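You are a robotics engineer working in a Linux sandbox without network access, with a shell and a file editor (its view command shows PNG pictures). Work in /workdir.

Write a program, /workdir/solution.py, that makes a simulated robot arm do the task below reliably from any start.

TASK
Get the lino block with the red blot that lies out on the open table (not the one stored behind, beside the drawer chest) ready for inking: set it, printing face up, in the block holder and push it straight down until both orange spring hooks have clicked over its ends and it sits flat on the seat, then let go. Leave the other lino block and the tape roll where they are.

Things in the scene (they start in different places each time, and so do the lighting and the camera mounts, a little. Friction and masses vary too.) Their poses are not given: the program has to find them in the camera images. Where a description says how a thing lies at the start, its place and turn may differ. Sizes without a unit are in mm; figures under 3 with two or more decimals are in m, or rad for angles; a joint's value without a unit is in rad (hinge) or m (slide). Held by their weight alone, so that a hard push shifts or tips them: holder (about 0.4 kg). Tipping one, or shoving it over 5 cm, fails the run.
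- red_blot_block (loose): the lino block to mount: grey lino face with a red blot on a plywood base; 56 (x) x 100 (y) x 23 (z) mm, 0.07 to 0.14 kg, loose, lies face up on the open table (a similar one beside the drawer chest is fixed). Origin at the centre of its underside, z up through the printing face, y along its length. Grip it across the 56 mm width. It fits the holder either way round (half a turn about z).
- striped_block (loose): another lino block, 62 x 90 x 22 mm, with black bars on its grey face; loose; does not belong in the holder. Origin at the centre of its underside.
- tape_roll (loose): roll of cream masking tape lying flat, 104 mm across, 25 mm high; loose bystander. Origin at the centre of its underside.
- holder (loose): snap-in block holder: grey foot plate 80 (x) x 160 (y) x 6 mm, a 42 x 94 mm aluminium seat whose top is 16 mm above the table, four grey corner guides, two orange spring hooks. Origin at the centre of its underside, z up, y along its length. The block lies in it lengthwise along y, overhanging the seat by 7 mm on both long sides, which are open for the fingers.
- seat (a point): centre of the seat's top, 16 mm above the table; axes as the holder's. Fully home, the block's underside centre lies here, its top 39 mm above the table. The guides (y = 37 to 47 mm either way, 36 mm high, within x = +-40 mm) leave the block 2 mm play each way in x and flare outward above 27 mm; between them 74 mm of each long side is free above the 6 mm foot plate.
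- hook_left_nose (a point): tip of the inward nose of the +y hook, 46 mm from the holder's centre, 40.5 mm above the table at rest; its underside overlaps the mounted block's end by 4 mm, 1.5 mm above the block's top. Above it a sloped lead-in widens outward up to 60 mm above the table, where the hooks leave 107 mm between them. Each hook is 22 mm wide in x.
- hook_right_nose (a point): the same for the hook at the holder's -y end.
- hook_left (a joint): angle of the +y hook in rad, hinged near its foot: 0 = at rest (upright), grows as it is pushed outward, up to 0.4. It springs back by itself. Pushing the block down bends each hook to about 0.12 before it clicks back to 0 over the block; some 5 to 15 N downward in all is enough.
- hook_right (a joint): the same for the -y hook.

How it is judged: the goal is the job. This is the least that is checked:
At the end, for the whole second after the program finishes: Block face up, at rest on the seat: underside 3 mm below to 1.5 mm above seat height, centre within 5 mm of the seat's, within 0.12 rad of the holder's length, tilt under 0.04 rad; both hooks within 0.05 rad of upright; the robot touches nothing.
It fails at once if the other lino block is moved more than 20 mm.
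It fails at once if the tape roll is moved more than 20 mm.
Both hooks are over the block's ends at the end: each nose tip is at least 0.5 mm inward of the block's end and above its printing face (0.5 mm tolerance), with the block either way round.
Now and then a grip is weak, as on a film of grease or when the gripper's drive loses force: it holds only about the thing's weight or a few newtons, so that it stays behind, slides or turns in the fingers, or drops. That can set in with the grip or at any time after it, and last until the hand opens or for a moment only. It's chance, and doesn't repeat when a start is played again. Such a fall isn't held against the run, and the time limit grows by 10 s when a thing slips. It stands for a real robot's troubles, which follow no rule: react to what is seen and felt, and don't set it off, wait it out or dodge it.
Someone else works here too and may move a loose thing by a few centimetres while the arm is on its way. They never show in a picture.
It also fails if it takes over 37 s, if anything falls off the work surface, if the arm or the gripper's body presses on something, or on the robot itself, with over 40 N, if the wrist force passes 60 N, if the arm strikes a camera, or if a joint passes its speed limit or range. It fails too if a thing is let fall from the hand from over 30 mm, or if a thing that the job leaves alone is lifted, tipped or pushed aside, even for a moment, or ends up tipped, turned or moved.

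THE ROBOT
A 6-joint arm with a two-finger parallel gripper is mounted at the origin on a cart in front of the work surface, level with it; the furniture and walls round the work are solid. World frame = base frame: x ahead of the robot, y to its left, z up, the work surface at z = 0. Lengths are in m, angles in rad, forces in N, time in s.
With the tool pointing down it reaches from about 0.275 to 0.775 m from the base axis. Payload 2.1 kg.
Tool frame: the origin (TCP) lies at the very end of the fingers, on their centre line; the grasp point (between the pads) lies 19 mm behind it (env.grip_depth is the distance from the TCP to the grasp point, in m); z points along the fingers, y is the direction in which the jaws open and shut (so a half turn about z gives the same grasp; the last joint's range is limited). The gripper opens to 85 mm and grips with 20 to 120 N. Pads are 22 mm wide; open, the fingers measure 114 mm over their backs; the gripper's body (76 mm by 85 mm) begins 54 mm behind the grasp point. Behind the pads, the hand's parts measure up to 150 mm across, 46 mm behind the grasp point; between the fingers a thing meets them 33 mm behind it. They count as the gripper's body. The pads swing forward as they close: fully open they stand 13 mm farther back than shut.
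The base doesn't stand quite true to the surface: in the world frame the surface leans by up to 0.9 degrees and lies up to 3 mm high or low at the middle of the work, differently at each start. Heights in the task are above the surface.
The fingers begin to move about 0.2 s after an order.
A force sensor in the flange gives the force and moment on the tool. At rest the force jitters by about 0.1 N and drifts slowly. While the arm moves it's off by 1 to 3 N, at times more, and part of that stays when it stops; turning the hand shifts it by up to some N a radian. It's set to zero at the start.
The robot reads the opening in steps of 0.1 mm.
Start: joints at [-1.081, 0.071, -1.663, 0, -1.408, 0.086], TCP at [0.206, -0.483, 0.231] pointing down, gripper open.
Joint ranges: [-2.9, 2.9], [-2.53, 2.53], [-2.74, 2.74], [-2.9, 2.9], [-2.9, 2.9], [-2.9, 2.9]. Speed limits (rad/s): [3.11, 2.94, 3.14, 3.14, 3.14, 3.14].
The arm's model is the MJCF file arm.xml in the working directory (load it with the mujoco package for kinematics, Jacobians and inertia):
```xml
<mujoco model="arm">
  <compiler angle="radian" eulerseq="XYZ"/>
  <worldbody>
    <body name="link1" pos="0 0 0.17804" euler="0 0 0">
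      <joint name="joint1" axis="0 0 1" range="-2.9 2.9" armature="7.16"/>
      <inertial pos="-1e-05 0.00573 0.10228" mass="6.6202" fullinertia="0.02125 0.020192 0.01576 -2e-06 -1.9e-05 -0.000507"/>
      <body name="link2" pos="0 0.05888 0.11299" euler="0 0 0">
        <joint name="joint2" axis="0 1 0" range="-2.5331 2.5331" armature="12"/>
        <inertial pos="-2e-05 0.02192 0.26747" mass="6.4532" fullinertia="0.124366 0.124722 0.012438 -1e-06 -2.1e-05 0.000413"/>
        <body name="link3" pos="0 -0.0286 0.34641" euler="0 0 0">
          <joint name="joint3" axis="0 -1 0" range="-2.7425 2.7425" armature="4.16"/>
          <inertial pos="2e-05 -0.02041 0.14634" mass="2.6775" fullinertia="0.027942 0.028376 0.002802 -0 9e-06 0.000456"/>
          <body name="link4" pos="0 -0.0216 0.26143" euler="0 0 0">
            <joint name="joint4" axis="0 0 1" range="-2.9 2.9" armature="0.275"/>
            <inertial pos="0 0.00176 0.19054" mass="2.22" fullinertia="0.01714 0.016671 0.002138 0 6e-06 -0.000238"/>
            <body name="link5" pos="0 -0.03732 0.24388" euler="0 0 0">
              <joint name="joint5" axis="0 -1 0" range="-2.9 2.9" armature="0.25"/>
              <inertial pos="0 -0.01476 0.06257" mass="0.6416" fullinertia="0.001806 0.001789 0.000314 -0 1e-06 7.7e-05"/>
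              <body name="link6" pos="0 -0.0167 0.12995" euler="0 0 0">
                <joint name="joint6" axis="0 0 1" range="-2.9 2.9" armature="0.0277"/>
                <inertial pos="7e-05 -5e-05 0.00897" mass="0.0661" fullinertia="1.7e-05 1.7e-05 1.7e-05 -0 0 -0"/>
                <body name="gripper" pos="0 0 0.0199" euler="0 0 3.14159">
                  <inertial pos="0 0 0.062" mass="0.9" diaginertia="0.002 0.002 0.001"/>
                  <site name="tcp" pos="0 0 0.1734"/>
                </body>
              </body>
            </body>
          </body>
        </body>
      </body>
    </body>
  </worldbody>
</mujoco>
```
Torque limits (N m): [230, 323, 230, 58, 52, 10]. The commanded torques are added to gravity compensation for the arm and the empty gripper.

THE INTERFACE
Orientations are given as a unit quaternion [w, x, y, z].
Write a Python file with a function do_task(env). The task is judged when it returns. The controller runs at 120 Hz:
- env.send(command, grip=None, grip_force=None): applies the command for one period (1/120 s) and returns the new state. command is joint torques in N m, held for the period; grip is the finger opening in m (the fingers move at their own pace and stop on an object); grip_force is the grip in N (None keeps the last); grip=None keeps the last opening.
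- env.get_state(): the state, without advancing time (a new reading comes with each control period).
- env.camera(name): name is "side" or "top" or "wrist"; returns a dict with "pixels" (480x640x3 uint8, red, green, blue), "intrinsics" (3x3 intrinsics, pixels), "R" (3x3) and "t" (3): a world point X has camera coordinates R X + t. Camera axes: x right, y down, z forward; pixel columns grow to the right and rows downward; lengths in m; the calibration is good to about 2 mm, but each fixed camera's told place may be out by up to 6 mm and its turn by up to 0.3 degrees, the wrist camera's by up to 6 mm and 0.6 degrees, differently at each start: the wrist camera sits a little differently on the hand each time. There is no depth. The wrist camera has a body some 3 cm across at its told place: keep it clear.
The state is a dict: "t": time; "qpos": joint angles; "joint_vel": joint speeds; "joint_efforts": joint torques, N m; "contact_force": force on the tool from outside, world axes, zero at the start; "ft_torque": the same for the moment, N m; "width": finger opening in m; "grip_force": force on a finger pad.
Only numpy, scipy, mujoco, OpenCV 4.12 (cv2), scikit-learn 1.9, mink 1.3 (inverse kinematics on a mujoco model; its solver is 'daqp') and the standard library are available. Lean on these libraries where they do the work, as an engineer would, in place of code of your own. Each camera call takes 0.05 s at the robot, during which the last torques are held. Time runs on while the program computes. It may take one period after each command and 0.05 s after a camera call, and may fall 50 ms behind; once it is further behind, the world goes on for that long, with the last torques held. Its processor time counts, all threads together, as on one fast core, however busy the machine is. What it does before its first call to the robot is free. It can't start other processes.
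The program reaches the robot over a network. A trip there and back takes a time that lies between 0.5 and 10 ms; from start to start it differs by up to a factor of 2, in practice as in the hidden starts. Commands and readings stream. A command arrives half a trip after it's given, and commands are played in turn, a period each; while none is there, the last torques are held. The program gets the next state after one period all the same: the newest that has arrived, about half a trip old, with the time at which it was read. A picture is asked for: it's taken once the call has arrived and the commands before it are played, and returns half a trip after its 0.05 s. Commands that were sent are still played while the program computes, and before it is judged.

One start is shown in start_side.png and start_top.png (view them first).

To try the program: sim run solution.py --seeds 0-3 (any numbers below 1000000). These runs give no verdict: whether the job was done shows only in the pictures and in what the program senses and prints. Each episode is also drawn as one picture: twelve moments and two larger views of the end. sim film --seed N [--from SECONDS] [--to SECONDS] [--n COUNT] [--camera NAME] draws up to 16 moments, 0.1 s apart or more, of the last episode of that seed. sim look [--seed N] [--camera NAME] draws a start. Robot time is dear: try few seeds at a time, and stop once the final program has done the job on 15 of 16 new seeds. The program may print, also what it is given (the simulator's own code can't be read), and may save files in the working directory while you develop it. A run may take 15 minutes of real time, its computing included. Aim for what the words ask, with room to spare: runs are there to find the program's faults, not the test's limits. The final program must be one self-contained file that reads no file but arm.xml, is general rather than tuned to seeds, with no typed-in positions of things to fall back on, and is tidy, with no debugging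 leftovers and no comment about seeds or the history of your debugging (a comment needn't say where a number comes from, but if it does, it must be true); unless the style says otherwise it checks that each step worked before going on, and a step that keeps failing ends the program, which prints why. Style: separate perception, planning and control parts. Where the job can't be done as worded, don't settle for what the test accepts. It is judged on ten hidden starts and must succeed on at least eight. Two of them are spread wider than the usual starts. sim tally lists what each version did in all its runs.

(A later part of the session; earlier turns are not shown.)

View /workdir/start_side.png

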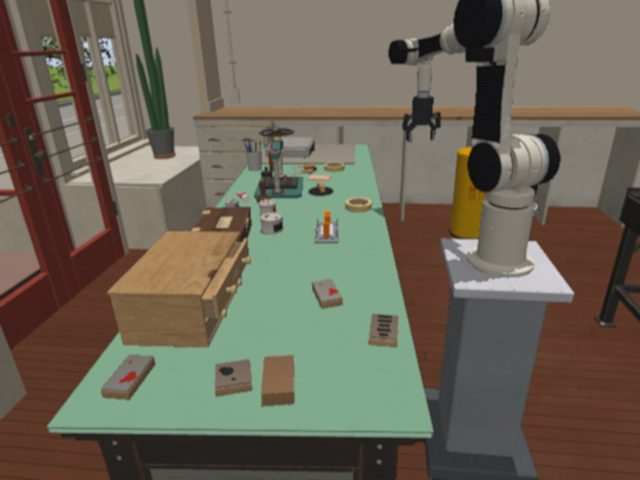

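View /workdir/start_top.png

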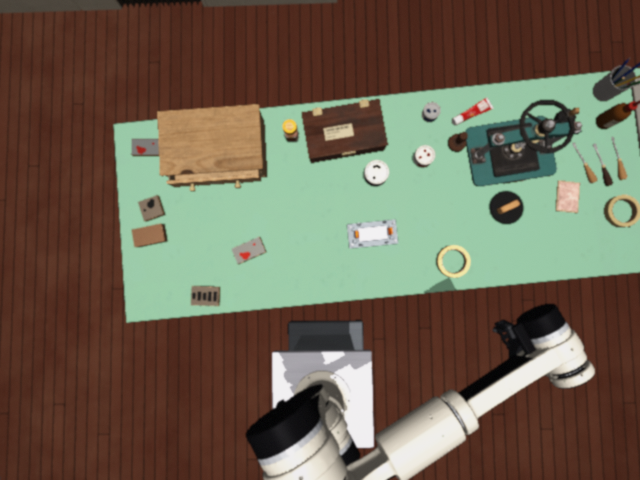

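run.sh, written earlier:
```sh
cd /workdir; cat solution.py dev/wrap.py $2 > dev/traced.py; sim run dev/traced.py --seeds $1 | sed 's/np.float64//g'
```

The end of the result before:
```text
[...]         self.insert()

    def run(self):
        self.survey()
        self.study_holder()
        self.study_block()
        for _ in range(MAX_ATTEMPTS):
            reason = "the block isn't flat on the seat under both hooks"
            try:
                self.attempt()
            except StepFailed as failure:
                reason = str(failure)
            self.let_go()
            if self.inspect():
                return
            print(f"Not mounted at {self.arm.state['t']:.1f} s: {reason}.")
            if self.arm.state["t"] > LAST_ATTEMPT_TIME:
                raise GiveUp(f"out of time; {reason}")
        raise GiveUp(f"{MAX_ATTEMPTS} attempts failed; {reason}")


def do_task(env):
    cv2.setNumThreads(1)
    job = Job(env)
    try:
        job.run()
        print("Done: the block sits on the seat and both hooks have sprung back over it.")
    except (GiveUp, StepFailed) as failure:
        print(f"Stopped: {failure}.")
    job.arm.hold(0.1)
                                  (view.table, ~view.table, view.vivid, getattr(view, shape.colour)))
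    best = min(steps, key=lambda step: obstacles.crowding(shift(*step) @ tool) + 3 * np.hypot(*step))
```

```bash
cd /workdir; cat > dev/off8.py <<'E'
import sys; sys.path.insert(0,'dev')
from off3 import *
runs=[load(n)[1] for n in (1,3,4,5,6,7,8,10,13,14,18,19,23,24)]
def res(x,S,g,free):
    out=[]; lens=x[15:]*free
    for j,(f0,pairs) in enumerate(S.sightings):
      fr=nudge(S.table(x[6:9])@relative(S.table(),f0),np.r_[x[9+3*j:11+3*j],0,0,0,x[11+3*j]])
      for v,e in pairs:
        p=e.points.copy(); cam=nudge(v.told,x[:6])
        o=np.array([[1,0,0],[-1,0,0],[0,1,0],[0,-1,0]])[e.sides]
        if j==0 and g is not None:
            eye=relative(fr,cam)[:3,3]; d=eye-p; th=np.arctan2((d*o).sum(1),d[:,2]); r=g[0]*1e-3
            p+=o*((0.0005+g[1]*1e-3-r+r*np.cos(th)))[:,None]; p[:,2]=np.where(th>0,r,.006-r)-r*np.sin(th)
        c=v.intrinsics[:2,2]; u=(v.project(apply(fr,p),cam)-c)/v.intrinsics[0,0]
        u=u*(1+lens[0]*.01+lens[1]*.01*(u**2).sum(1,keepdims=True))*v.intrinsics[0,0]+c+lens[2:4]
        out.append(((u-e.pixels)*e.normals).sum(1))
    return np.concatenate(out+[x[:6]/S.MOUNT_SPREAD,x[6:9]/S.PLANE_SPREAD,x[15:]*.1])
for g,free in [(None,[0]*4),((0,0),[0]*4),((1.5,0),[0]*4),((1.5,-.3),[0]*4),(None,[1,0,0,0]),(None,[0,1,0,0]),((1.5,0),[0,1,0,0]),((1.5,0),[1,1,0,0]),((1.5,0),[1,1,1,1])]:
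    R=[least_squares(res,np.r_[S.mount,S.plane,np.zeros(10)],args=(S,g,np.array(free)),method='lm') for S in runs]
    X=np.array([r.x for r in R]); print(g,free,np.array([r.cost for r in R]).round(0),'mean',X[:,:9].mean(0)); print('   last',X[-2:,:9].ravel())
    if any(free): print('   f',X[:,15],'k',X[:,16])
print([round(max(np.sqrt(np.mean(edge_errors(v,e,f0,nudge(v.told,S.mount))**2)) for f0,p in S.sightings for v,e in p).item(),2) for S in runs])
E
python dev/off8.py
```

```text
None [0, 0, 0, 0] [11. 12. 11. 11.  8. 10.  9. 12. 13.  9.  9.  9. 17. 15.] mean [-0.7  -1.91  1.81  0.15 -0.07  0.08 -0.66 -0.37  0.32]
   last [-0.17 -1.19  2.97 -0.59 -0.82  0.56  1.58 -0.65  0.91 -1.9  -5.36  2.6  -0.36  0.19  0.47 -0.21 -1.95 -0.56]
(0, 0) [0, 0, 0, 0] [25. 24. 17. 19. 22. 24. 16. 22. 25. 16. 16. 19. 41. 23.] mean [-0.61 -0.91 -0.85  0.39 -0.12  0.19  0.43  0.17  0.61]
   last [ 0.83 -1.19  1.01 -0.47 -1.23  1.18  1.95 -0.03  1.52 -1.41 -4.63  0.72 -0.05  0.02  0.61 -0.92 -2.01 -2.  ]
(1.5, 0) [0, 0, 0, 0] [15. 17. 12. 12. 11. 13. 10. 15. 18. 10. 10. 12. 18. 14.] mean [-0.82 -0.98 -0.1   0.4  -0.06  0.13  0.45 -0.13  0.31]
   last [-0.09 -0.18  1.77 -0.22 -0.81  0.67  2.13 -0.4   1.23 -2.22 -4.37  1.36 -0.04  0.32  0.54 -0.03 -2.   -1.23]
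(1.5, -0.3) [0, 0, 0, 0] [ 8. 11.  9.  8.  6.  9.  7. 10. 12.  7.  8.  7.  9. 11.] mean [-0.88 -1.53  1.53  0.26 -0.02  0.06 -0.2  -0.45  0.15]
   last [-0.81 -0.1   2.9  -0.28 -0.52  0.31  2.02 -0.79  0.92 -2.53 -4.8   2.5  -0.21  0.43  0.46  0.37 -1.96 -0.38]
None [1, 0, 0, 0] [10. 12. 11. 11.  7.  9.  9. 11. 12.  9.  9.  8. 16. 14.] mean [-0.67 -2.02  3.46  0.12 -0.08  0.08 -0.83 -0.45  0.28]
   last [-0.26 -1.22  4.82 -0.61 -0.78  0.54  1.51 -0.74  0.84 -1.94 -5.47  4.1  -0.4   0.22  0.51 -0.16 -1.96 -0.41]
   f [-0.6  -0.57 -0.5  -0.71 -0.59 -0.57 -0.43 -0.36 -0.67 -0.44 -0.39 -0.43 -0.66 -0.54] k [0. 0. 0. 0. 0. 0. 0. 0. 0. 0. 0. 0. 0. 0.]
None [0, 1, 0, 0] [11. 12. 11. 11.  8. 10.  9. 12. 12.  9.  9.  9. 17. 15.] mean [-0.73 -1.94  1.78  0.14 -0.06  0.08 -0.65 -0.37  0.32]
   last [-0.51 -0.95  3.49 -0.55 -0.75  0.57  1.48 -0.73  0.82 -1.84 -5.4   2.51 -0.36  0.18  0.47 -0.22 -1.94 -0.54]
   f [0. 0. 0. 0. 0. 0. 0. 0. 0. 0. 0. 0. 0. 0.] k [-0.76 -0.04  0.29 -0.76  0.87  1.91 -0.78  0.88  3.03  0.1  -1.24  1.05 -2.41  0.46]
(1.5, 0) [0, 1, 0, 0] [14. 15. 11. 12. 10. 11.  9. 13. 14.  8. 10. 10. 17. 13.] mean [-0.75 -1.24 -0.74  0.35 -0.07  0.12  0.33 -0.04  0.35]
   last [ 0.15 -0.35  1.39 -0.25 -0.86  0.66  2.21 -0.34  1.3  -1.71 -4.67  0.61 -0.06  0.21  0.55 -0.12 -1.86 -1.03]
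   f [0. 0. 0. 0. 0. 0. 0. 0. 0. 0. 0. 0. 0. 0.] k [2.28 3.87 2.87 2.37 3.98 4.56 3.77 4.41 6.59 3.97 1.89 4.65 1.8  3.84]
(1.5, 0) [1, 1, 0, 0] [13. 15. 10. 10.  8. 10.  9. 13. 13.  8.  9.  9. 15. 12.] mean [-0.75 -1.32  1.48  0.32 -0.08  0.12  0.15 -0.16  0.29]
   last [-0.25 -0.26  5.17 -0.28 -0.72  0.64  2.09 -0.57  1.13 -1.86 -4.74  2.31 -0.1   0.25  0.59 -0.05 -1.88 -0.91]
   f [-0.84 -0.49 -0.67 -0.99 -0.84 -0.72 -0.62 -0.31 -0.66 -0.55 -0.58 -0.3  -1.26 -0.56] k [1.4  3.29 1.91 1.06 3.39 3.93 2.87 3.94 6.12 3.19 1.07 4.27 0.57 3.15]
(1.5, 0) [1, 1, 1, 1] [13. 14.  9. 10.  8.  9.  9. 12. 13.  8.  9.  9. 11. 12.] mean [-0.65 -1.65  1.24  0.43 -0.01  0.11  0.37 -0.14  0.31]
   last [ 0.81 -0.76  4.86  0.64 -0.06  0.5   1.61 -0.34  0.98 -1.7  -4.93  2.37  0.2   0.48  0.56 -0.02 -1.8  -0.8 ]
   f [-0.87 -0.5  -0.74 -0.98 -0.88 -0.7  -0.64 -0.25 -0.61 -0.6  -0.6  -0.37 -1.12 -0.6 ] k [1.5  3.56 2.51 0.86 3.94 3.82 3.25 3.58 5.74 3.8  1.63 5.17 3.93 4.18]
[0.23, 0.25, 0.24, 0.25, 0.21, 0.23, 0.22, 0.23, 0.25, 0.22, 0.23, 0.21, 0.34, 0.27]
```

```bash
cd /workdir; PYTHONPATH=dev python - <<'E'
from ed import edit
edit([
("[0.159, 0.079, 0.006])      #","[0.1594, 0.0794, 0.006])    #"),
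("""# A rectangular thing: the size and height of its top, and how far down its sides share
# the top's colour. Marks are (x, z, patch size, share of the patch that has the colour).
Shape = namedtuple("Shape", "size top skirt colour marks")""","""# A rectangular thing: the size and height of its top, how far down its sides share the top's
# colour, the radius of its edges, and the colour of its marks. A mark is
# (x, z, patch size, share of the patch that has the colour).
Shape = namedtuple("Shape", "size top skirt rounding colour marks")"""),
('0.003, "red"','0.003, 0.0, "red"'),('PLATE[2], "orange"','PLATE[2], 0.0015, "orange"'),
("""        z = shape.top - (shape.skirt if eye @ out > reach else 0.0)
""","""        slant = np.arctan2(eye @ out - reach, eye[2] - shape.top)
        depth = shape.skirt - shape.rounding if slant > 0 else shape.rounding
        z = shape.top - depth - shape.rounding * np.sin(slant)
        reach -= shape.rounding * (1 - np.cos(slant))
"""),
("[3.0, 1.0, 1.0]","[3.0, 0.6, 0.6]"),
("""    bare, solid, vivid, colour = ((mask * view.known).astype(np.float32) for mask in
                                  (view.table, ~view.table, view.vivid, getattr(view, shape.colour)))
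""","""    masks = (view.table, ~view.table, view.vivid, getattr(view, shape.colour))
    bare, solid, vivid, colour = ((mask * view.known).astype(np.float32) for mask in masks)
"""),
("lambda step: obstacles.crowding(shift(*step) @ tool) + 3 * np.hypot(*step))","lambda xy: obstacles.crowding(shift(*xy) @ tool) + 3 * np.hypot(*xy))"),
("""        self.airborne = self.just_pressed = self.latched = False
""","""        self.airborne = False       # nothing but the fingers bears the block
        self.latched = False        # the last inspection showed both hooks over the block
        self.just_pressed = False
"""),
('"""Track a trajectory; brake along it and return','"""Track a trajectory; brake and return'),
("""        self.arm.move(self.holder @ shift(x, 0, top + 0.005) @ POINT_DOWN, 0.8,
                      self.arm.force_guard(BUMP_FORCE))
        self.arm.move(self.holder @ shift(x, 0, bottom) @ POINT_DOWN,
                      0.8 + (top - bottom) / 0.015, self.arm.force_guard(SEAT_FORCE))
""","""        if self.arm.move(self.holder @ shift(x, 0, top + 0.005) @ POINT_DOWN, 0.8,
                         self.arm.force_guard(BUMP_FORCE)):
            self.arm.move(self.holder @ shift(x, 0, bottom) @ POINT_DOWN,
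                          0.8 + (top - bottom) / 0.015, self.arm.force_guard(SEAT_FORCE))
"""),
])
E
cat > dev/ends.py <<'E'
import sys,glob,cv2,numpy as np,os
ims=[]
for s in range(int(sys.argv[1]),int(sys.argv[2])+1):
    im=cv2.imread(max(glob.glob(f'pics/film_*_{s}.png'),key=os.path.getmtime))[675:]
    ims.append(cv2.putText(np.hstack([cv2.resize(im[30:330,190:430],(360,450)),im[:,660:1160]]),str(s),(5,25),0,.8,(255,0,0),2))
cv2.imwrite('m.png',np.vstack([np.hstack(ims[i:i+2]) for i in range(0,len(ims),2)]))
E
sim run solution.py --seeds 1000-1007 | grep -v drawn; python dev/ends.py 1000 1007
```

View /workdir/m.png

```text
seed 1000: ran (20.16 s, 2.11 s of it while the program computed)
  peaks (forces smoothed over 0.04 s; joint_speed as a share of its limit): {'wrist_N': 16.2, 'joint_speed': 0.71}; upsets: ['red_blot_block was moved 30 mm at 4.6 s']
  printed:
    Done: the block sits on the seat and both hooks have sprung back over it.
seed 1001: ran (25.12 s, 2.01 s of it while the program computed)
  peaks (forces smoothed over 0.04 s; joint_speed as a share of its limit): {'wrist_N': 14.86, 'joint_speed': 0.71}; upsets: ['red_blot_block was moved 31 mm at 5.2 s']
  printed:
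    Not mounted at 11.5 s: the block slipped as it was lifted.
    Done: the block sits on the seat and both hooks have sprung back over it.
seed 1002: ran (18.88 s, 1.97 s of it while the program computed)
  peaks (forces smoothed over 0.04 s; joint_speed as a share of its limit): {'wrist_N': 16.56, 'joint_speed': 0.71}
  printed:
    Done: the block sits on the seat and both hooks have sprung back over it.
seed 1003: stopped at 37.00 s: out of time (37.0 s, 2.58 s of it while the program computed)
  peaks (forces smoothed over 0.04 s; joint_speed as a share of its limit): {'wrist_N': 17.63, 'joint_speed': 0.71}; upsets: ['red_blot_block was moved 34 mm at 6.0 s']
  printed:
    Not mounted at 13.3 s: the block's face isn't in view.
    Not mounted at 27.9 s: the block is no longer seen between the fingers.
    Not mounted at 34.5 s: the block is no longer seen between the fingers.
seed 1004: ran (18.97 s, 1.88 s of it while the program computed)
  peaks (forces smoothed over 0.04 s; joint_speed as a share of its limit): {'wrist_N': 16.79, 'joint_speed': 0.71}; upsets: ['red_blot_block was moved 32 mm at 5.0 s']
  printed:
    Done: the block sits on the seat and both hooks have sprung back over it.
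seed 1005: ran (19.74 s, 2.01 s of it while the program computed)
  peaks (forces smoothed over 0.04 s; joint_speed as a share of its limit): {'wrist_N': 17.89, 'joint_speed': 0.71}
  printed:
    Done: the block sits on the seat and both hooks have sprung back over it.
seed 1006: ran (20.52 s, 2.17 s of it while the program computed)
  peaks (forces smoothed over 0.04 s; joint_speed as a share of its limit): {'wrist_N': 17.1, 'joint_speed': 0.71}; upsets: ['red_blot_block was moved 27 mm at 4.6 s']
  printed:
    Done: the block sits on the seat and both hooks have sprung back over it.
seed 1007: ran (19.89 s, 1.94 s of it while the program computed)
  peaks (forces smoothed over 0.04 s; joint_speed as a share of its limit): {'wrist_N': 18.2, 'joint_speed': 0.71}; upsets: ['red_blot_block was moved 19 mm at 4.4 s']
  printed:
    Done: the block sits on the seat and both hooks have sprung back over it.
8 run
```

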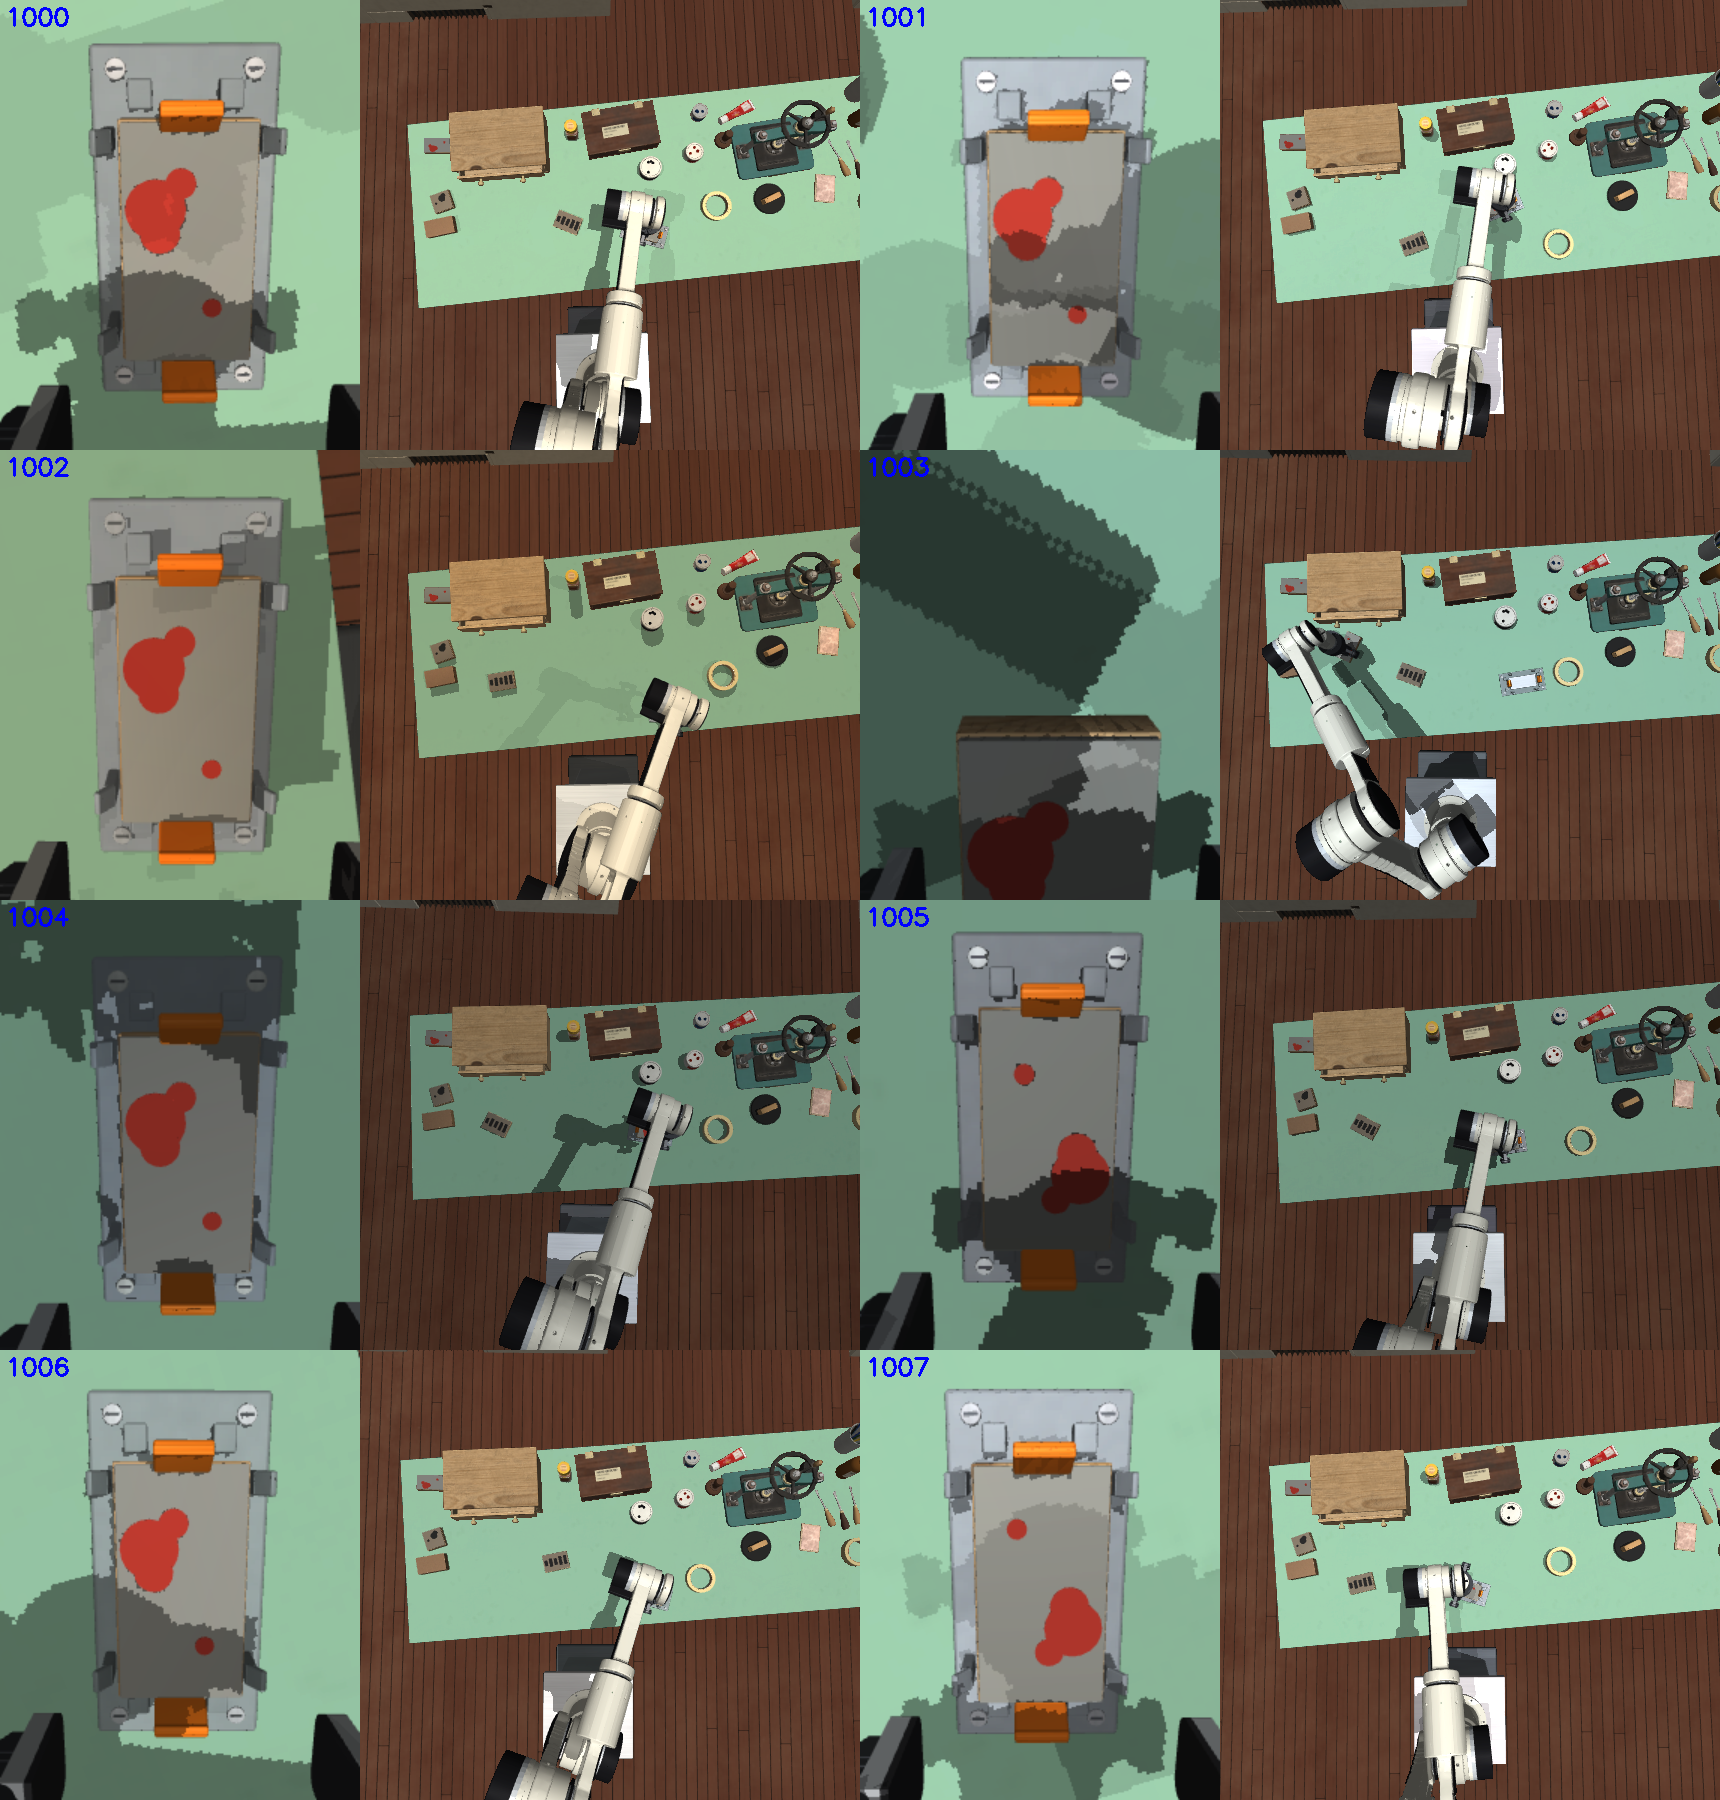

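```bash
cd /workdir; bash dev/run.sh 1003; cat > dev/off9.py <<'E'
import sys; sys.path.insert(0,'dev')
from off3 import *
P,S,V,h,b=load(25); rows=[]
for i in (4,5,6):
    v=V(i); im=((P[i]['pixels'][...,::-1]/255)**.5*255).astype(np.uint8); m=np.dstack([(1-v.known)*255,v.table*120,v.red*255]).astype(np.uint8)
    c=np.clip(np.dstack([v.chroma[...,0]*0,v.chroma[...,0],v.chroma[...,1]])*400+110,0,255).astype(np.uint8); rows.append(np.hstack([im,m,c]))
cv2.imwrite('m.png',np.vstack(rows))
p=P[6]['pixels']; 
for sl in (p[305:325,280:300],p[330:370,345:380]): print(sl.mean((0,1)),sl.std((0,1)))
E
python dev/off9.py
```

View /workdir/m.png

```text
seed 1003: ran (23.15 s, 2.54 s of it while the program computed)
  peaks (forces smoothed over 0.04 s; joint_speed as a share of its limit): {'wrist_N': 16.36, 'joint_speed': 0.71}; upsets: ['red_blot_block was moved 34 mm at 6.3 s']
  printed:
    4.4 study_holder None ([492.2, -251.7, -1.3, -80.4, -0.3, 0.2], ([-1.5, -3.0, -0.6, 0.1, 0.3, 0.1], [-0.3, 0.5, -0.3]), (56.9))
    7.7 study_block None ([614.1, 363.1, 1.4, 170.0, -0.2, -0.2], ([-1.9, -2.8, -0.7, 0.2, 0.4, 0.2], [-0.7, 0.3, -0.4]))
    12.0 grasp None ([-16.3, -0.3, -0.4, -0.1, 0.0, -0.0], 0.053958)
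    12.7 check_grip 0.0 [-16.0, -0.0, 0.3, -0.2, -0.7, 0.2]
    15.7 check_grip 0.0 [-16.5, -0.1, 0.2, -0.1, -1.3, 0.3]
    16.6 check_grip 0.0 [-16.3, -0.1, 0.3, -0.1, -1.1, 0.2]
    16.6 line_up None [492.5, -251.8, -1.1, 99.5, 0.2, -0.2]
    18.1 check_grip 0.0 [-16.4, -0.1, 0.3, -0.2, -1.1, 0.2]
    19.7 check_grip 0.01804310305493607 [-25.9, 0.3, -6.2, -2.5, -10.3, 0.7]
    19.7 insert EXC StepFailed('the block stopped short of the seat')
    21.6 inspect True ([-1.0, 0.3, 13.7, 0.3, -1.7, -0.0], [491.8, -250.5, -1.1, 99.5, 0.2, -0.2], array([57. , 57.2]))
    Done: the block sits on the seat and both hooks have sprung back over it.
    data/r25.pkl
seed 1003 drawn, picture: /workdir/pics/film_36_1003.png
1 run
[ 98.91 103.14 100.76] [4.01 4.22 4.1 ]
[65.36 63.36 61.74] [ 3.21 10.51 10.79]
```

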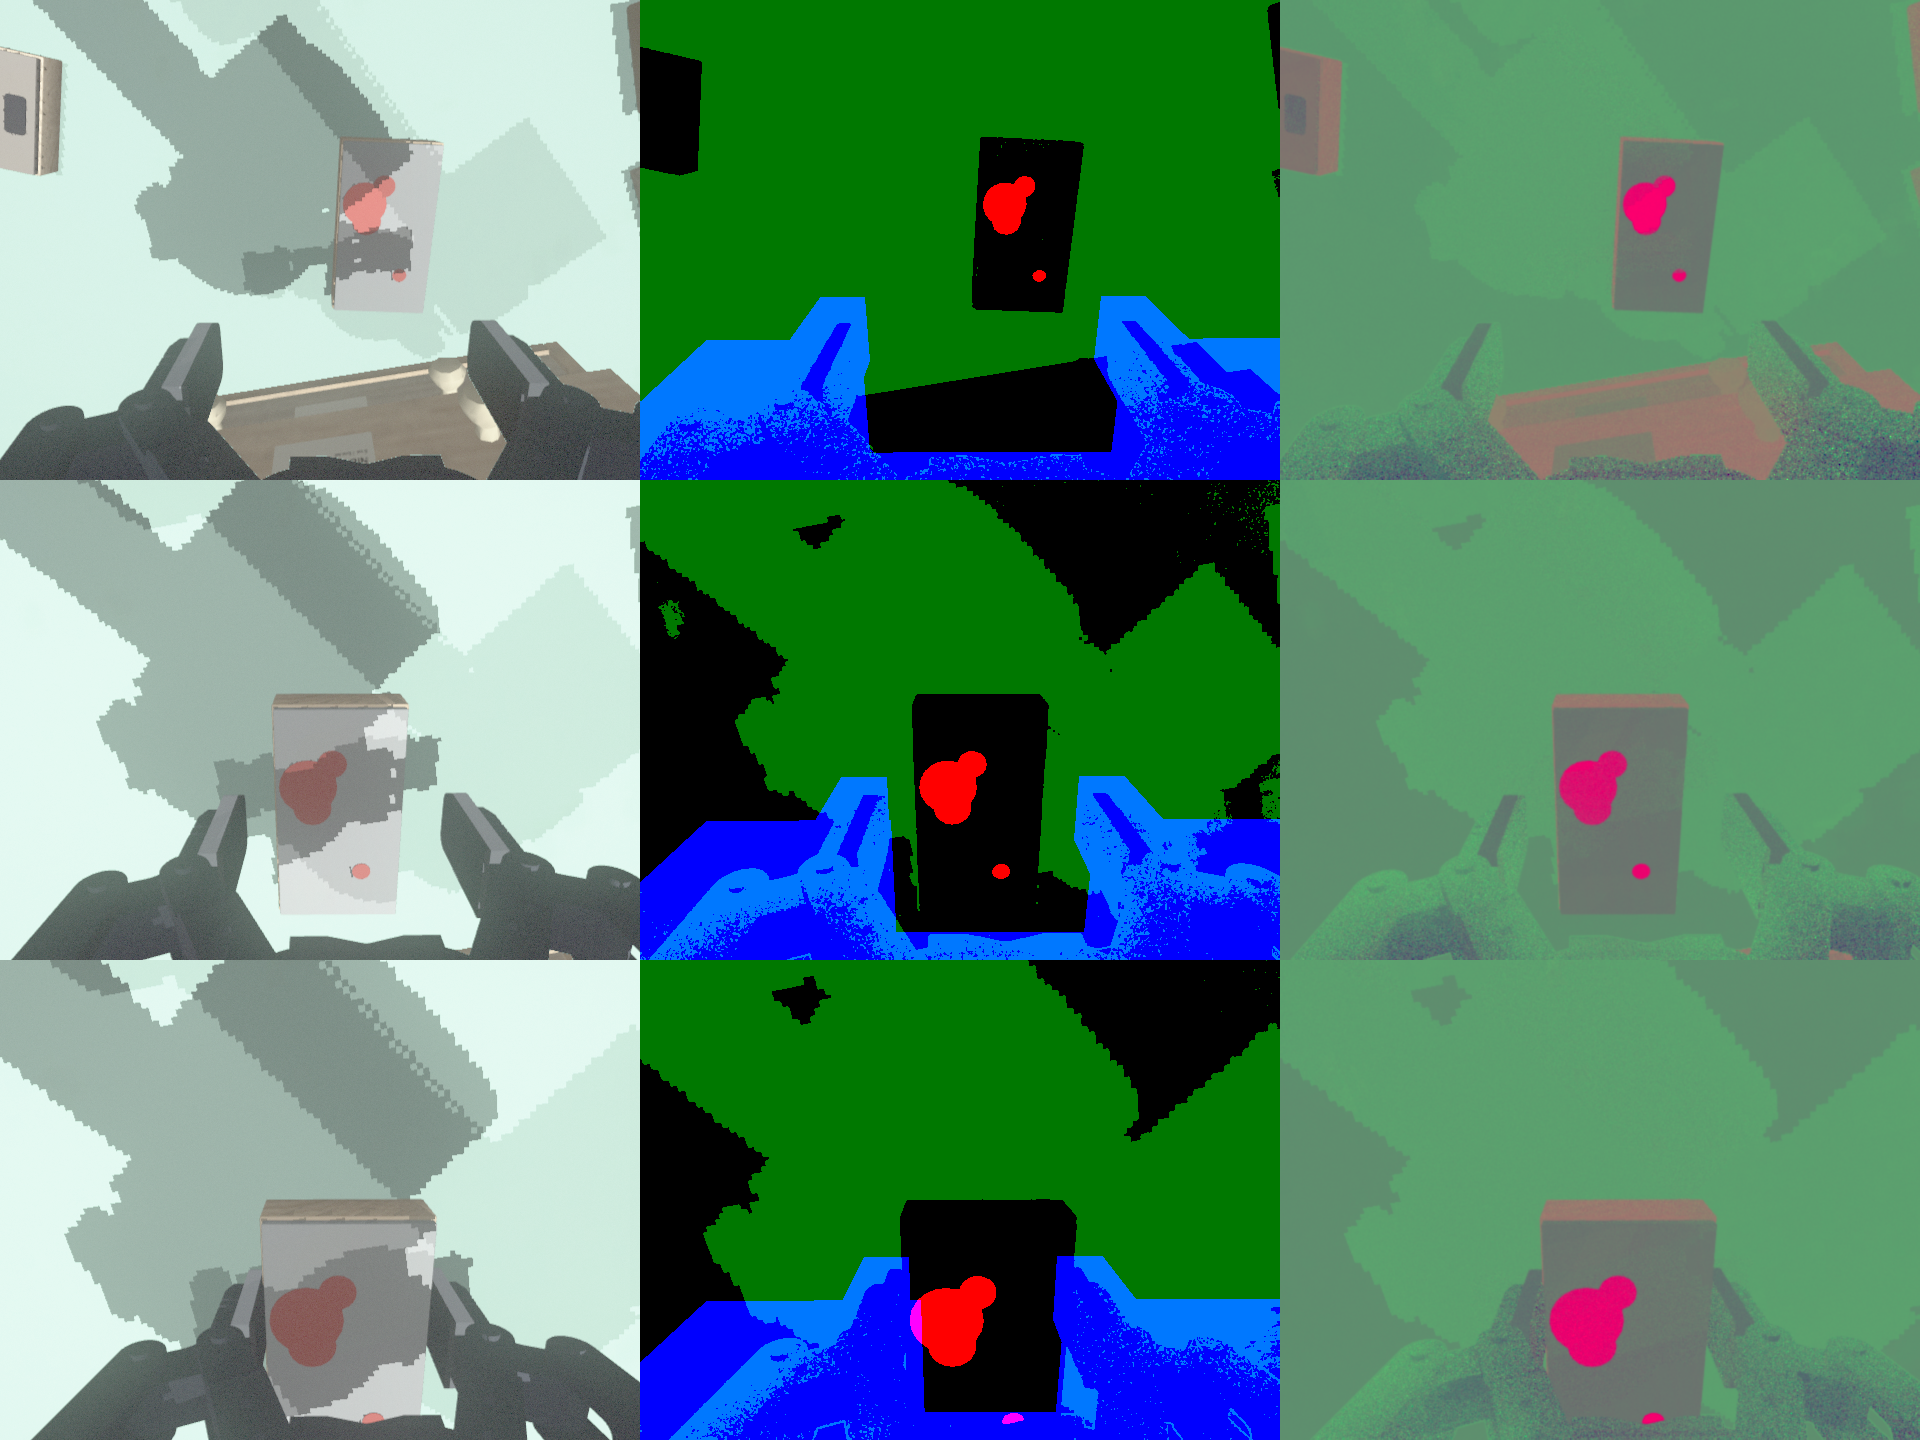

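```bash
cd /workdir; python - <<'E'
import sys; sys.path.insert(0,'dev')
from off3 import *
P,S,V,h,b=load(25); p=P[5]['pixels']; print(p[200:220,10:30].mean((0,1)),p[150:170,200:220].mean((0,1)),p[200:220,520:540].mean((0,1)),p.max())
for n in (1,3,4,5,6,7,8,10,11,12,13,14,15,18,19,21,22,23,24,25):
    P,S,V,h,b=load(n); o=[]
    for v,i in ((S.overhead,0),(V(3),3)):
        for pt in ((0.02,0,.016),(0.02,.031,.006),(0.02,.07,0)):
            u=v.project(apply(h if i else Scene.survey(S,HOLDER_SHAPE),[pt]))[0].round().astype(int); c=v.chroma[u[1],u[0]]; o.append('%s %.0f/%.0f'%(P[i]['pixels'][u[1],u[0]],c[0]*1e3,c[1]*1e3))
    print(n,*o,sep=' | ')
E
```

```text
[204.61 244.2  230.22] [ 99.28 128.79 114.98] [169.19 218.85 195.89] 246
1 | [241 242 236] 9/7 | [167 169 175] -8/-17 | [165 210 171] 154/-11 | [206 209 201] 19/8 | [143 147 148] 3/-12 | [149 181 152] 127/-10
3 | [254 254 254] 0/0 | [211 213 222] -9/-15 | [94 52 37] -149/306 | [129 132 130] 8/-5 | [87 91 91] 12/-15 | [79 80 81] 2/-10
4 | [233 232 231] -1/2 | [161 174 181] 13/-38 | [161 208 176] 146/-28 | [203 204 203] 3/-1 | [129 141 145] 16/-36 | [127 162 140] 125/-29
5 | [250 249 250] -2/-0 | [231 236 240] 8/-15 | [196 239 214] 103/-28 | [219 220 223] 0/-6 | [86 92 96] 9/-34 | [ 94 119 104] 133/-29
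6 | [250 250 252] -2/-3 | [226 223 224] -5/4 | [204 239 207] 103/-4 | [166 168 160] 18/11 | [97 96 94] 3/6 | [ 99 120 101] 127/-4
7 | [236 234 234] -3/3 | [201 210 220] -2/-30 | [167 217 188] 139/-37 | [126 130 132] 5/-15 | [ 89  96 100] 10/-38 | [ 79 105  90] 142/-38
8 | [242 242 242] -1/0 | [165 175 176] 18/-21 | [184 230 197] 129/-21 | [193 198 200] 6/-11 | [136 147 150] 24/-30 | [128 164 140] 136/-28
10 | [173 167 167] -14/11 | [116 118 121] -2/-14 | [146 189 154] 159/-16 | [108 107 104] 1/12 | [86 88 88] 4/-7 | [139 172 143] 136/-9
11 | [251 251 251] 0/0 | [222 224 229] -4/-12 | [190 236 209] 115/-30 | [87 87 88] 0/-7 | [66 70 71] 11/-19 | [77 99 85] 132/-30
12 | [252 251 251] -1/1 | [174 191 192] 29/-33 | [172 223 195] 134/-39 | [149 154 157] 5/-17 | [129 142 143] 27/-34 | [168 214 188] 127/-37
13 | [241 241 238] 3/4 | [160 163 174] -15/-28 | [154 201 169] 150/-28 | [177 180 176] 14/1 | [119 121 128] -5/-28 | [120 150 130] 125/-27
14 | [253 252 252] -1/1 | [233 233 239] -7/-10 | [179 229 200] 129/-35 | [151 158 164] 2/-26 | [ 97 101 107] -7/-32 | [146 190 167] 130/-42
15 | [252 252 252] -0/-0 | [231 235 236] 4/-7 | [178 229 195] 142/-28 | [193 192 195] -4/-3 | [133 137 138] 12/-13 | [116 150 128] 137/-26
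18 | [247 249 251] -1/-5 | [183 198 198] 26/-26 | [166 214 184] 139/-32 | [240 243 246] 1/-9 | [162 176 175] 30/-25 | [74 93 81] 122/-28
19 | [254 253 253] -1/1 | [226 230 235] 0/-14 | [187 233 205] 118/-27 | [214 213 215] -2/-3 | [149 159 166] 9/-35 | [138 177 153] 133/-33
21 | [251 251 251] -0/-0 | [214 221 222] 11/-12 | [189 231 198] 122/-15 | [229 233 233] 4/-5 | [137 143 145] 13/-19 | [126 159 134] 137/-21
22 | [252 251 251] -1/1 | [213 219 225] 0/-17 | [192 237 213] 107/-33 | [152 160 163] 9/-23 | [ 95 103 103] 22/-29 | [153 199 175] 132/-40
23 | [250 249 250] -2/0 | [194 202 211] -2/-28 | [172 222 192] 136/-33 | [119 119 121] -3/-2 | [83 86 90] -3/-28 | [81 98 87] 124/-26
24 | [254 253 254] -2/0 | [181 183 185] -0/-6 | [170 217 182] 141/-21 | [132 132 132] -3/1 | [143 149 148] 11/-12 | [146 182 157] 128/-21
25 | [249 250 252] -1/-4 | [167 183 189] 18/-39 | [180 231 207] 123/-44 | [112 118 123] 6/-31 | [77 86 86] 32/-41 | [ 82 107  96] 125/-47
```

```bash
cd /workdir; PYTHONPATH=dev python - <<'E'
from ed import edit
s=open('solution.py').read()
cut=lambda a,b:s[s.index(a):s.index(b)]
edit([
(cut("        pure_green = green","        self.vivid ="),"""        pure_green = green - np.maximum(0, np.maximum(warm, -0.06 - warm))
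        # Colours fade where the picture is close to overexposed.
        self.table = pure_green > np.interp(g, (215, 250), (0.075, 0.035))
"""),
("opening / 2 - 0.008, 0.075","opening / 2 - 0.002, 0.075"),
("""        red = cv2.morphologyEx(view.red * view.known, cv2.MORPH_OPEN, np.ones((3, 3), np.uint8))
""","""        red = cv2.morphologyEx(view.red.astype(np.uint8), cv2.MORPH_OPEN, None)
"""),
("""            eye = relative(face, view.camera)[:3, 3]
""","""            rim = rim[map_coordinates(view.known, rim.T[::-1], order=0) > 0]
            if len(rim) < 20:
                continue
            eye = relative(face, view.camera)[:3, 3]
"""),
("yield min(poses, key=lambda p: np.abs(self.errors(view, rim, p)).mean()), rim","yield min(poses + [guess], key=lambda p: np.abs(self.errors(view, rim, p)).mean()), rim"),
("""            columns""","""            columns""") if False else ("        return (under_fingers + max","        return (max(0.0, under_fingers - 0.05) + max"),
])
edit([("""        return (max(0.0, under_fingers - 0.05) + max(0.0, obstacles.crowding(grasp(x, lean)) - 0.6)
                + 8 * abs(x) + 0.4 * abs(lean))""","""        too_near = max(0.0, obstacles.crowding(grasp(x, lean)) - 0.6)
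        return under_fingers + too_near + 8 * abs(x) + 0.4 * abs(lean)""")])
E
cat > dev/off10.py <<'E'
import sys; sys.path.insert(0,'dev')
from off3 import *
import off3
rng=np.random.default_rng(0); ld=pickle.load
def tone(p,g):
    x=p/255*np.array(g); x=np.where(x>.75,.75+.25*np.tanh((x-.75)/.25),x) if max(g)>1 else x
    return np.clip(x*255+rng.normal(0,1.2,p.shape)*(g!=(1,1,1)),0,255).astype(np.uint8)
for n in (25,21,7,18):
  for g in ((1,1,1),(1.45,1.45,1.45),(.55,.55,.55),(1.1,1,.88),(.92,1,1.1)):
    def L(fh):
        r=ld(fh)
        for i,p in enumerate(r['pics']): p['pixels']=tone(p['pixels'],g if i or max(g)<1.2 else (1.15,)*3)
        return r
    off3.pickle.load=L
    try:
        P,S,V,h,b=load(n); T=lambda i:M.tool(P[i]['s']['qpos']); held=relative(T(6),S.track_block(V(6),b)); e=[];seen=''
        for i in range(7,min(12,len(P)-1) if n!=7 else 9):
            v=V(i); B=S.track_block(v,T(i)@held); e.append(np.abs(f(relative(T(i)@held,B)))); v.hide_block(B); r=S.locate(v,HOLDER_SHAPE,h); seen+='-' if r is None else '%.1f '%(1e3*np.linalg.norm((r[0]-h)[:2,3]))
        v=V(-1); H=S.laid_flat(S.locate(v,HOLDER_SHAPE,h)[0])
        print(n,g,S.mount[:3],np.max(e,0),seen,f(relative(H,S.track_block(v,H)))[[0,2,4,5]],hook_reach(v,H)*1e3,round(covered_share(V(5),b@shift(z=.023),(-.03,.03),(.034,.051)),2))
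    except Exception as ex: print(n,g,'FAIL',repr(ex))
E
python dev/off10.py;  python dev/off6.py | grep -oE '\] [0-9.]+' | sort | head -2
```

```text
25 (1, 1, 1) [-1.94 -2.82 -0.75] [0.36 0.19 0.39 0.09 0.36 0.69] -0.2 0.3 0.4 0.8  [-0.99 13.66 -1.65 -0.03] [57.   57.25] 0.0
25 (1.45, 1.45, 1.45) [-1.81 -2.88 -1.62] [0.38 0.1  0.36 0.16 0.42 0.36] ----- [-0.71 14.46 -1.55 -0.58] [57.   57.25] 0.18
25 (0.55, 0.55, 0.55) [-1.8  -2.85 -0.45] [0.77 0.31 0.4  0.2  1.   0.71] -0.4 0.6 0.6 0.7  [-0.87 14.02 -1.59 -0.31] [57. 57.] 0.02
25 (1.1, 1, 0.88) [-2.15 -2.9  -0.8 ] [0.51 0.17 0.47 0.16 0.72 0.66] -0.1 -0.4 - [-0.94 14.11 -1.76 -0.92] [57.25 57.5 ] 0.18
25 (0.92, 1, 1.1) [-1.91 -2.82 -0.86] [0.45 0.14 0.42 0.15 0.62 0.56] ----- [-1.09 13.96 -2.19 -0.97] [56.75 57.  ] 0.38
21 (1, 1, 1) [-0.65 -3.54  0.79] [0.45 0.36 1.2  0.22 0.45 0.79] -0.3 0.3 0.5 1.0  [-0.71 14.82 -0.65 -0.04] [57.25 57.  ] 0.0
21 (1.45, 1.45, 1.45) [-0.78 -3.39  0.65] [0.38 0.36 1.16 0.23 0.46 0.87] -0.3 0.4 0.5 0.9  [-1.02 14.42 -1.27  0.37] [57.5 57. ] 0.0
21 (0.55, 0.55, 0.55) [-0.67 -3.87  0.6 ] [0.47 0.25 1.4  0.31 0.37 0.51] -0.4 0.2 0.5 1.1  [-0.17 15.6   0.44  0.02] [57.5 57. ] 0.0
21 (1.1, 1, 0.88) FAIL UFuncTypeError(<ufunc 'solve'>, 'same_kind', dtype('O'), dtype('float64'), 1)
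21 (0.92, 1, 1.1) [-0.7  -3.48  0.83] [0.18 0.17 1.72 0.36 0.48 0.3 ] -0.3 0.3 0.5 0.9  [-0.98 14.48 -0.95  0.26] [57.25 56.5 ] 0.0
7 (1, 1, 1) [-2.29 -0.93  5.  ] [0.07 0.03 0.09 0.02 0.03 0.07] -0.1  [ 2.9  13.98  1.64 -2.48] [57.   57.25] 0.0
7 (1.45, 1.45, 1.45) [-2.33 -0.88  4.89] [0.09 0.04 0.09 0.01 0.03 0.19] -0.2  [ 2.9  14.28  1.76 -0.95] [57.   57.25] 0.0
7 (0.55, 0.55, 0.55) [-2.3  -0.84  5.07] [0.14 0.07 0.1  0.07 0.11 0.22] -0.1  [ 2.8  14.4   1.57 -0.49] [57.   57.25] 0.0
7 (1.1, 1, 0.88) [-2.25 -0.91  5.06] [0.07 0.06 0.07 0.07 0.03 0.26] -0.1  [ 2.84 14.36  1.62 -0.81] [57.   57.75] 0.0
7 (0.92, 1, 1.1) [-2.38 -0.86  5.03] [0.15 0.06 0.08 0.02 0.12 0.05] -0.1  [ 3.   14.05  1.79 -0.39] [57.   57.25] 0.0
18 (1, 1, 1) [ 0.21  2.59 -3.26] [0.38 0.3  0.54 0.07 0.3  0.51] -0.1 0.1 0.2 1.4  [ 1.01 12.67  2.28  0.32] [56.5  57.75] 0.0
18 (1.45, 1.45, 1.45) FAIL TypeError("'NoneType' object is not subscriptable")
18 (0.55, 0.55, 0.55) [ 0.35  2.93 -3.17] [0.46 0.23 0.59 0.07 0.43 0.42] -0.1 0.1 0.2 1.3  [ 1.14 12.57  2.49  0.64] [56.5  57.75] 0.0
18 (1.1, 1, 0.88) [ 0.31  2.69 -3.29] [0.16 0.24 0.18 0.04 0.19 0.67] ----- [ 1.08 12.56  2.41  0.78] [57.25 57.75] 0.0
18 (0.92, 1, 1.1) [ 0.28  2.55 -3.26] [0.22 0.23 0.31 0.09 0.27 0.45] --0.1 -1.4  [ 1.18 12.32  2.68 -0.14] [56.5 57.5] 0.02
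] 2.71
] 2.73
```

```bash
cd /workdir; PYTHONPATH=dev python - <<'E'
from ed import edit
edit([
("""cv2.split(shot["pixels"].astype(np.float32))""","""white_balanced(shot["pixels"])"""),
("class View:",'''def white_balanced(pixels):
    """Red, green and blue with the light's tint taken out, judged by the green table."""
    r, g, b = cv2.split(pixels.astype(np.float32))
    table = (2 * g > 1.14 * (r + b)) & (g > 70) & (g < 235) & (r > 30)
    if table.mean() < 0.02:
        return r, g, b
    gain = np.sqrt(np.median(b[table][::11] / r[table][::11]) / np.float32(1.08))
    return r * gain, g, b / gain


class View:'''),
])
E
python dev/off10.py;  python dev/off6.py | grep -oE '\] [0-9.]+' | sort | head -2
python - <<'E'
import sys,glob; sys.path.insert(0,'dev')
from off3 import *
for n in (9,11,3,1,7,10,6,5,25):
    P,S,V,h,b=load(n); S0=Scene(); S0.overhead=S.overhead; rb,rh=S0.survey(BLOCK_SHAPE),S0.survey(HOLDER_SHAPE)
    O=Obstacles(S.overhead,[(BLOCK_SHAPE,rb),(HOLDER_SHAPE,rh)]); O.align(rh,h)
    p=(np.argwhere(O.to_furniture<0)[:,::-1]-200)*O.CELL+O.origin; p=p[(p[:,1]>.2)&(p[:,1]<.3)]; print(n,p[p[:,0].argmin()]*1e3,end='; ')
E
```

```text
25 (1, 1, 1) [-1.94 -2.84 -0.76] [0.36 0.14 0.42 0.11 0.33 0.51] -0.2 0.3 0.4 0.8  [-0.97 13.7  -1.72  0.57] [57.   57.25] 0.0
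25 (1.45, 1.45, 1.45) [-1.82 -2.86 -1.65] [0.47 0.06 0.23 0.15 0.46 0.26] ----- [-0.67 14.49 -1.53  0.11] [57.25 57.25] 0.18
25 (0.55, 0.55, 0.55) [-1.76 -2.86 -0.44] [1.08 0.26 0.85 0.37 1.52 0.96] -0.4 0.6 0.7 0.7  [-0.91 14.22 -1.78 -0.53] [57.   57.25] 0.02
25 (1.1, 1, 0.88) [-2.11 -2.91 -0.72] [0.64 0.18 0.55 0.28 0.72 0.71] -0.2 0.4 0.4 0.8  [-0.92 13.88 -1.62  0.14] [57.   57.25] 0.0
25 (0.92, 1, 1.1) [-1.92 -2.84 -0.83] [0.36 0.21 0.34 0.07 0.36 0.65] -0.2 0.3 0.4 0.9  [-1.01 13.9  -1.82 -0.02] [57.   57.25] 0.0
21 (1, 1, 1) [-0.65 -3.54  0.79] [0.43 0.24 1.36 0.25 0.49 0.47] -0.3 0.3 0.5 1.0  [-0.94 14.44 -0.98  0.23] [57.25 57.  ] 0.0
21 (1.45, 1.45, 1.45) [-0.8  -3.36  0.68] [0.33 0.32 1.24 0.21 0.53 0.74] -0.3 0.4 0.6 0.8  [-1.12 14.22 -1.38  0.59] [57.5 57. ] 0.0
21 (0.55, 0.55, 0.55) [-0.66 -3.87  0.6 ] [0.32 0.25 1.46 0.29 0.48 0.44] -0.4 0.2 0.5 1.1  [-0.65 14.86 -0.48  0.26] [57.5 57. ] 0.0
21 (1.1, 1, 0.88) [-0.57 -3.56  0.77] [0.42 0.29 1.32 0.28 0.43 0.62] -0.2 0.3 0.5 1.0  [-0.81 14.81 -0.75 -0.28] [57.25 57.  ] 0.0
21 (0.92, 1, 1.1) [-0.74 -3.52  0.82] [0.39 0.32 1.39 0.2  0.49 0.67] -0.3 0.3 0.5 1.0  [-0.74 14.81 -0.6   0.01] [57.25 57.  ] 0.0
7 (1, 1, 1) [-2.29 -0.94  5.  ] [0.09 0.09 0.02 0.05 0.08 0.27] -0.1  [ 2.95 13.95  1.69 -1.89] [57.   57.25] 0.0
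7 (1.45, 1.45, 1.45) [-2.33 -0.88  4.88] [0.08 0.06 0.03 0.03 0.06 0.21] -0.2  [ 2.94 14.04  1.71 -1.74] [57.   57.25] 0.0
7 (0.55, 0.55, 0.55) [-2.3  -0.84  5.06] [0.22 0.07 0.14 0.06 0.09 0.24] -0.1  [ 2.84 14.12  1.53 -1.38] [57.   57.25] 0.0
7 (1.1, 1, 0.88) [-2.27 -0.92  5.04] [0.05 0.08 0.06 0.07 0.02 0.24] -0.1  [ 2.93 14.06  1.71 -1.01] [57.   57.25] 0.0
7 (0.92, 1, 1.1) [-2.41 -0.83  5.03] [0.08 0.08 0.01 0.04 0.07 0.26] -0.1  [ 2.91 14.07  1.6  -1.79] [57.   57.25] 0.0
18 (1, 1, 1) [ 0.21  2.59 -3.26] [0.49 0.44 0.75 0.11 0.24 0.89] -0.1 0.1 0.2 1.4  [ 1.07 12.62  2.43  0.1 ] [56.5  57.75] 0.0
18 (1.45, 1.45, 1.45) FAIL TypeError("'NoneType' object is not subscriptable")
18 (0.55, 0.55, 0.55) [ 0.33  2.93 -3.15] [0.51 0.32 0.69 0.1  0.41 0.62] -0.1 0.1 0.2 1.3  [ 1.14 12.55  2.48  0.67] [56.5  57.75] 0.0
18 (1.1, 1, 0.88) [ 0.25  2.69 -3.29] [0.36 0.39 0.58 0.13 0.23 0.73] -0.1 0.1 0.1 1.4  [ 1.09 12.66  2.39  0.02] [56.5  57.75] 0.0
18 (0.92, 1, 1.1) [ 0.26  2.58 -3.28] [0.59 0.53 0.92 0.14 0.3  1.1 ] --0.2 -1.4  [ 1.16 12.4   2.67  0.62] [56.5  57.75] 0.0
] 2.73
] 2.73
9 [665.25 236.81]; 11 [662.9  242.38]; 3 [657.38 238.14]; 1 [666.52 235.19]; 7 [659.55 241.02]; 10 [663.56 239.14]; 6 [660.62 237.62]; 5 [669.68 233.98]; 25 [664.47 237.78];
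```

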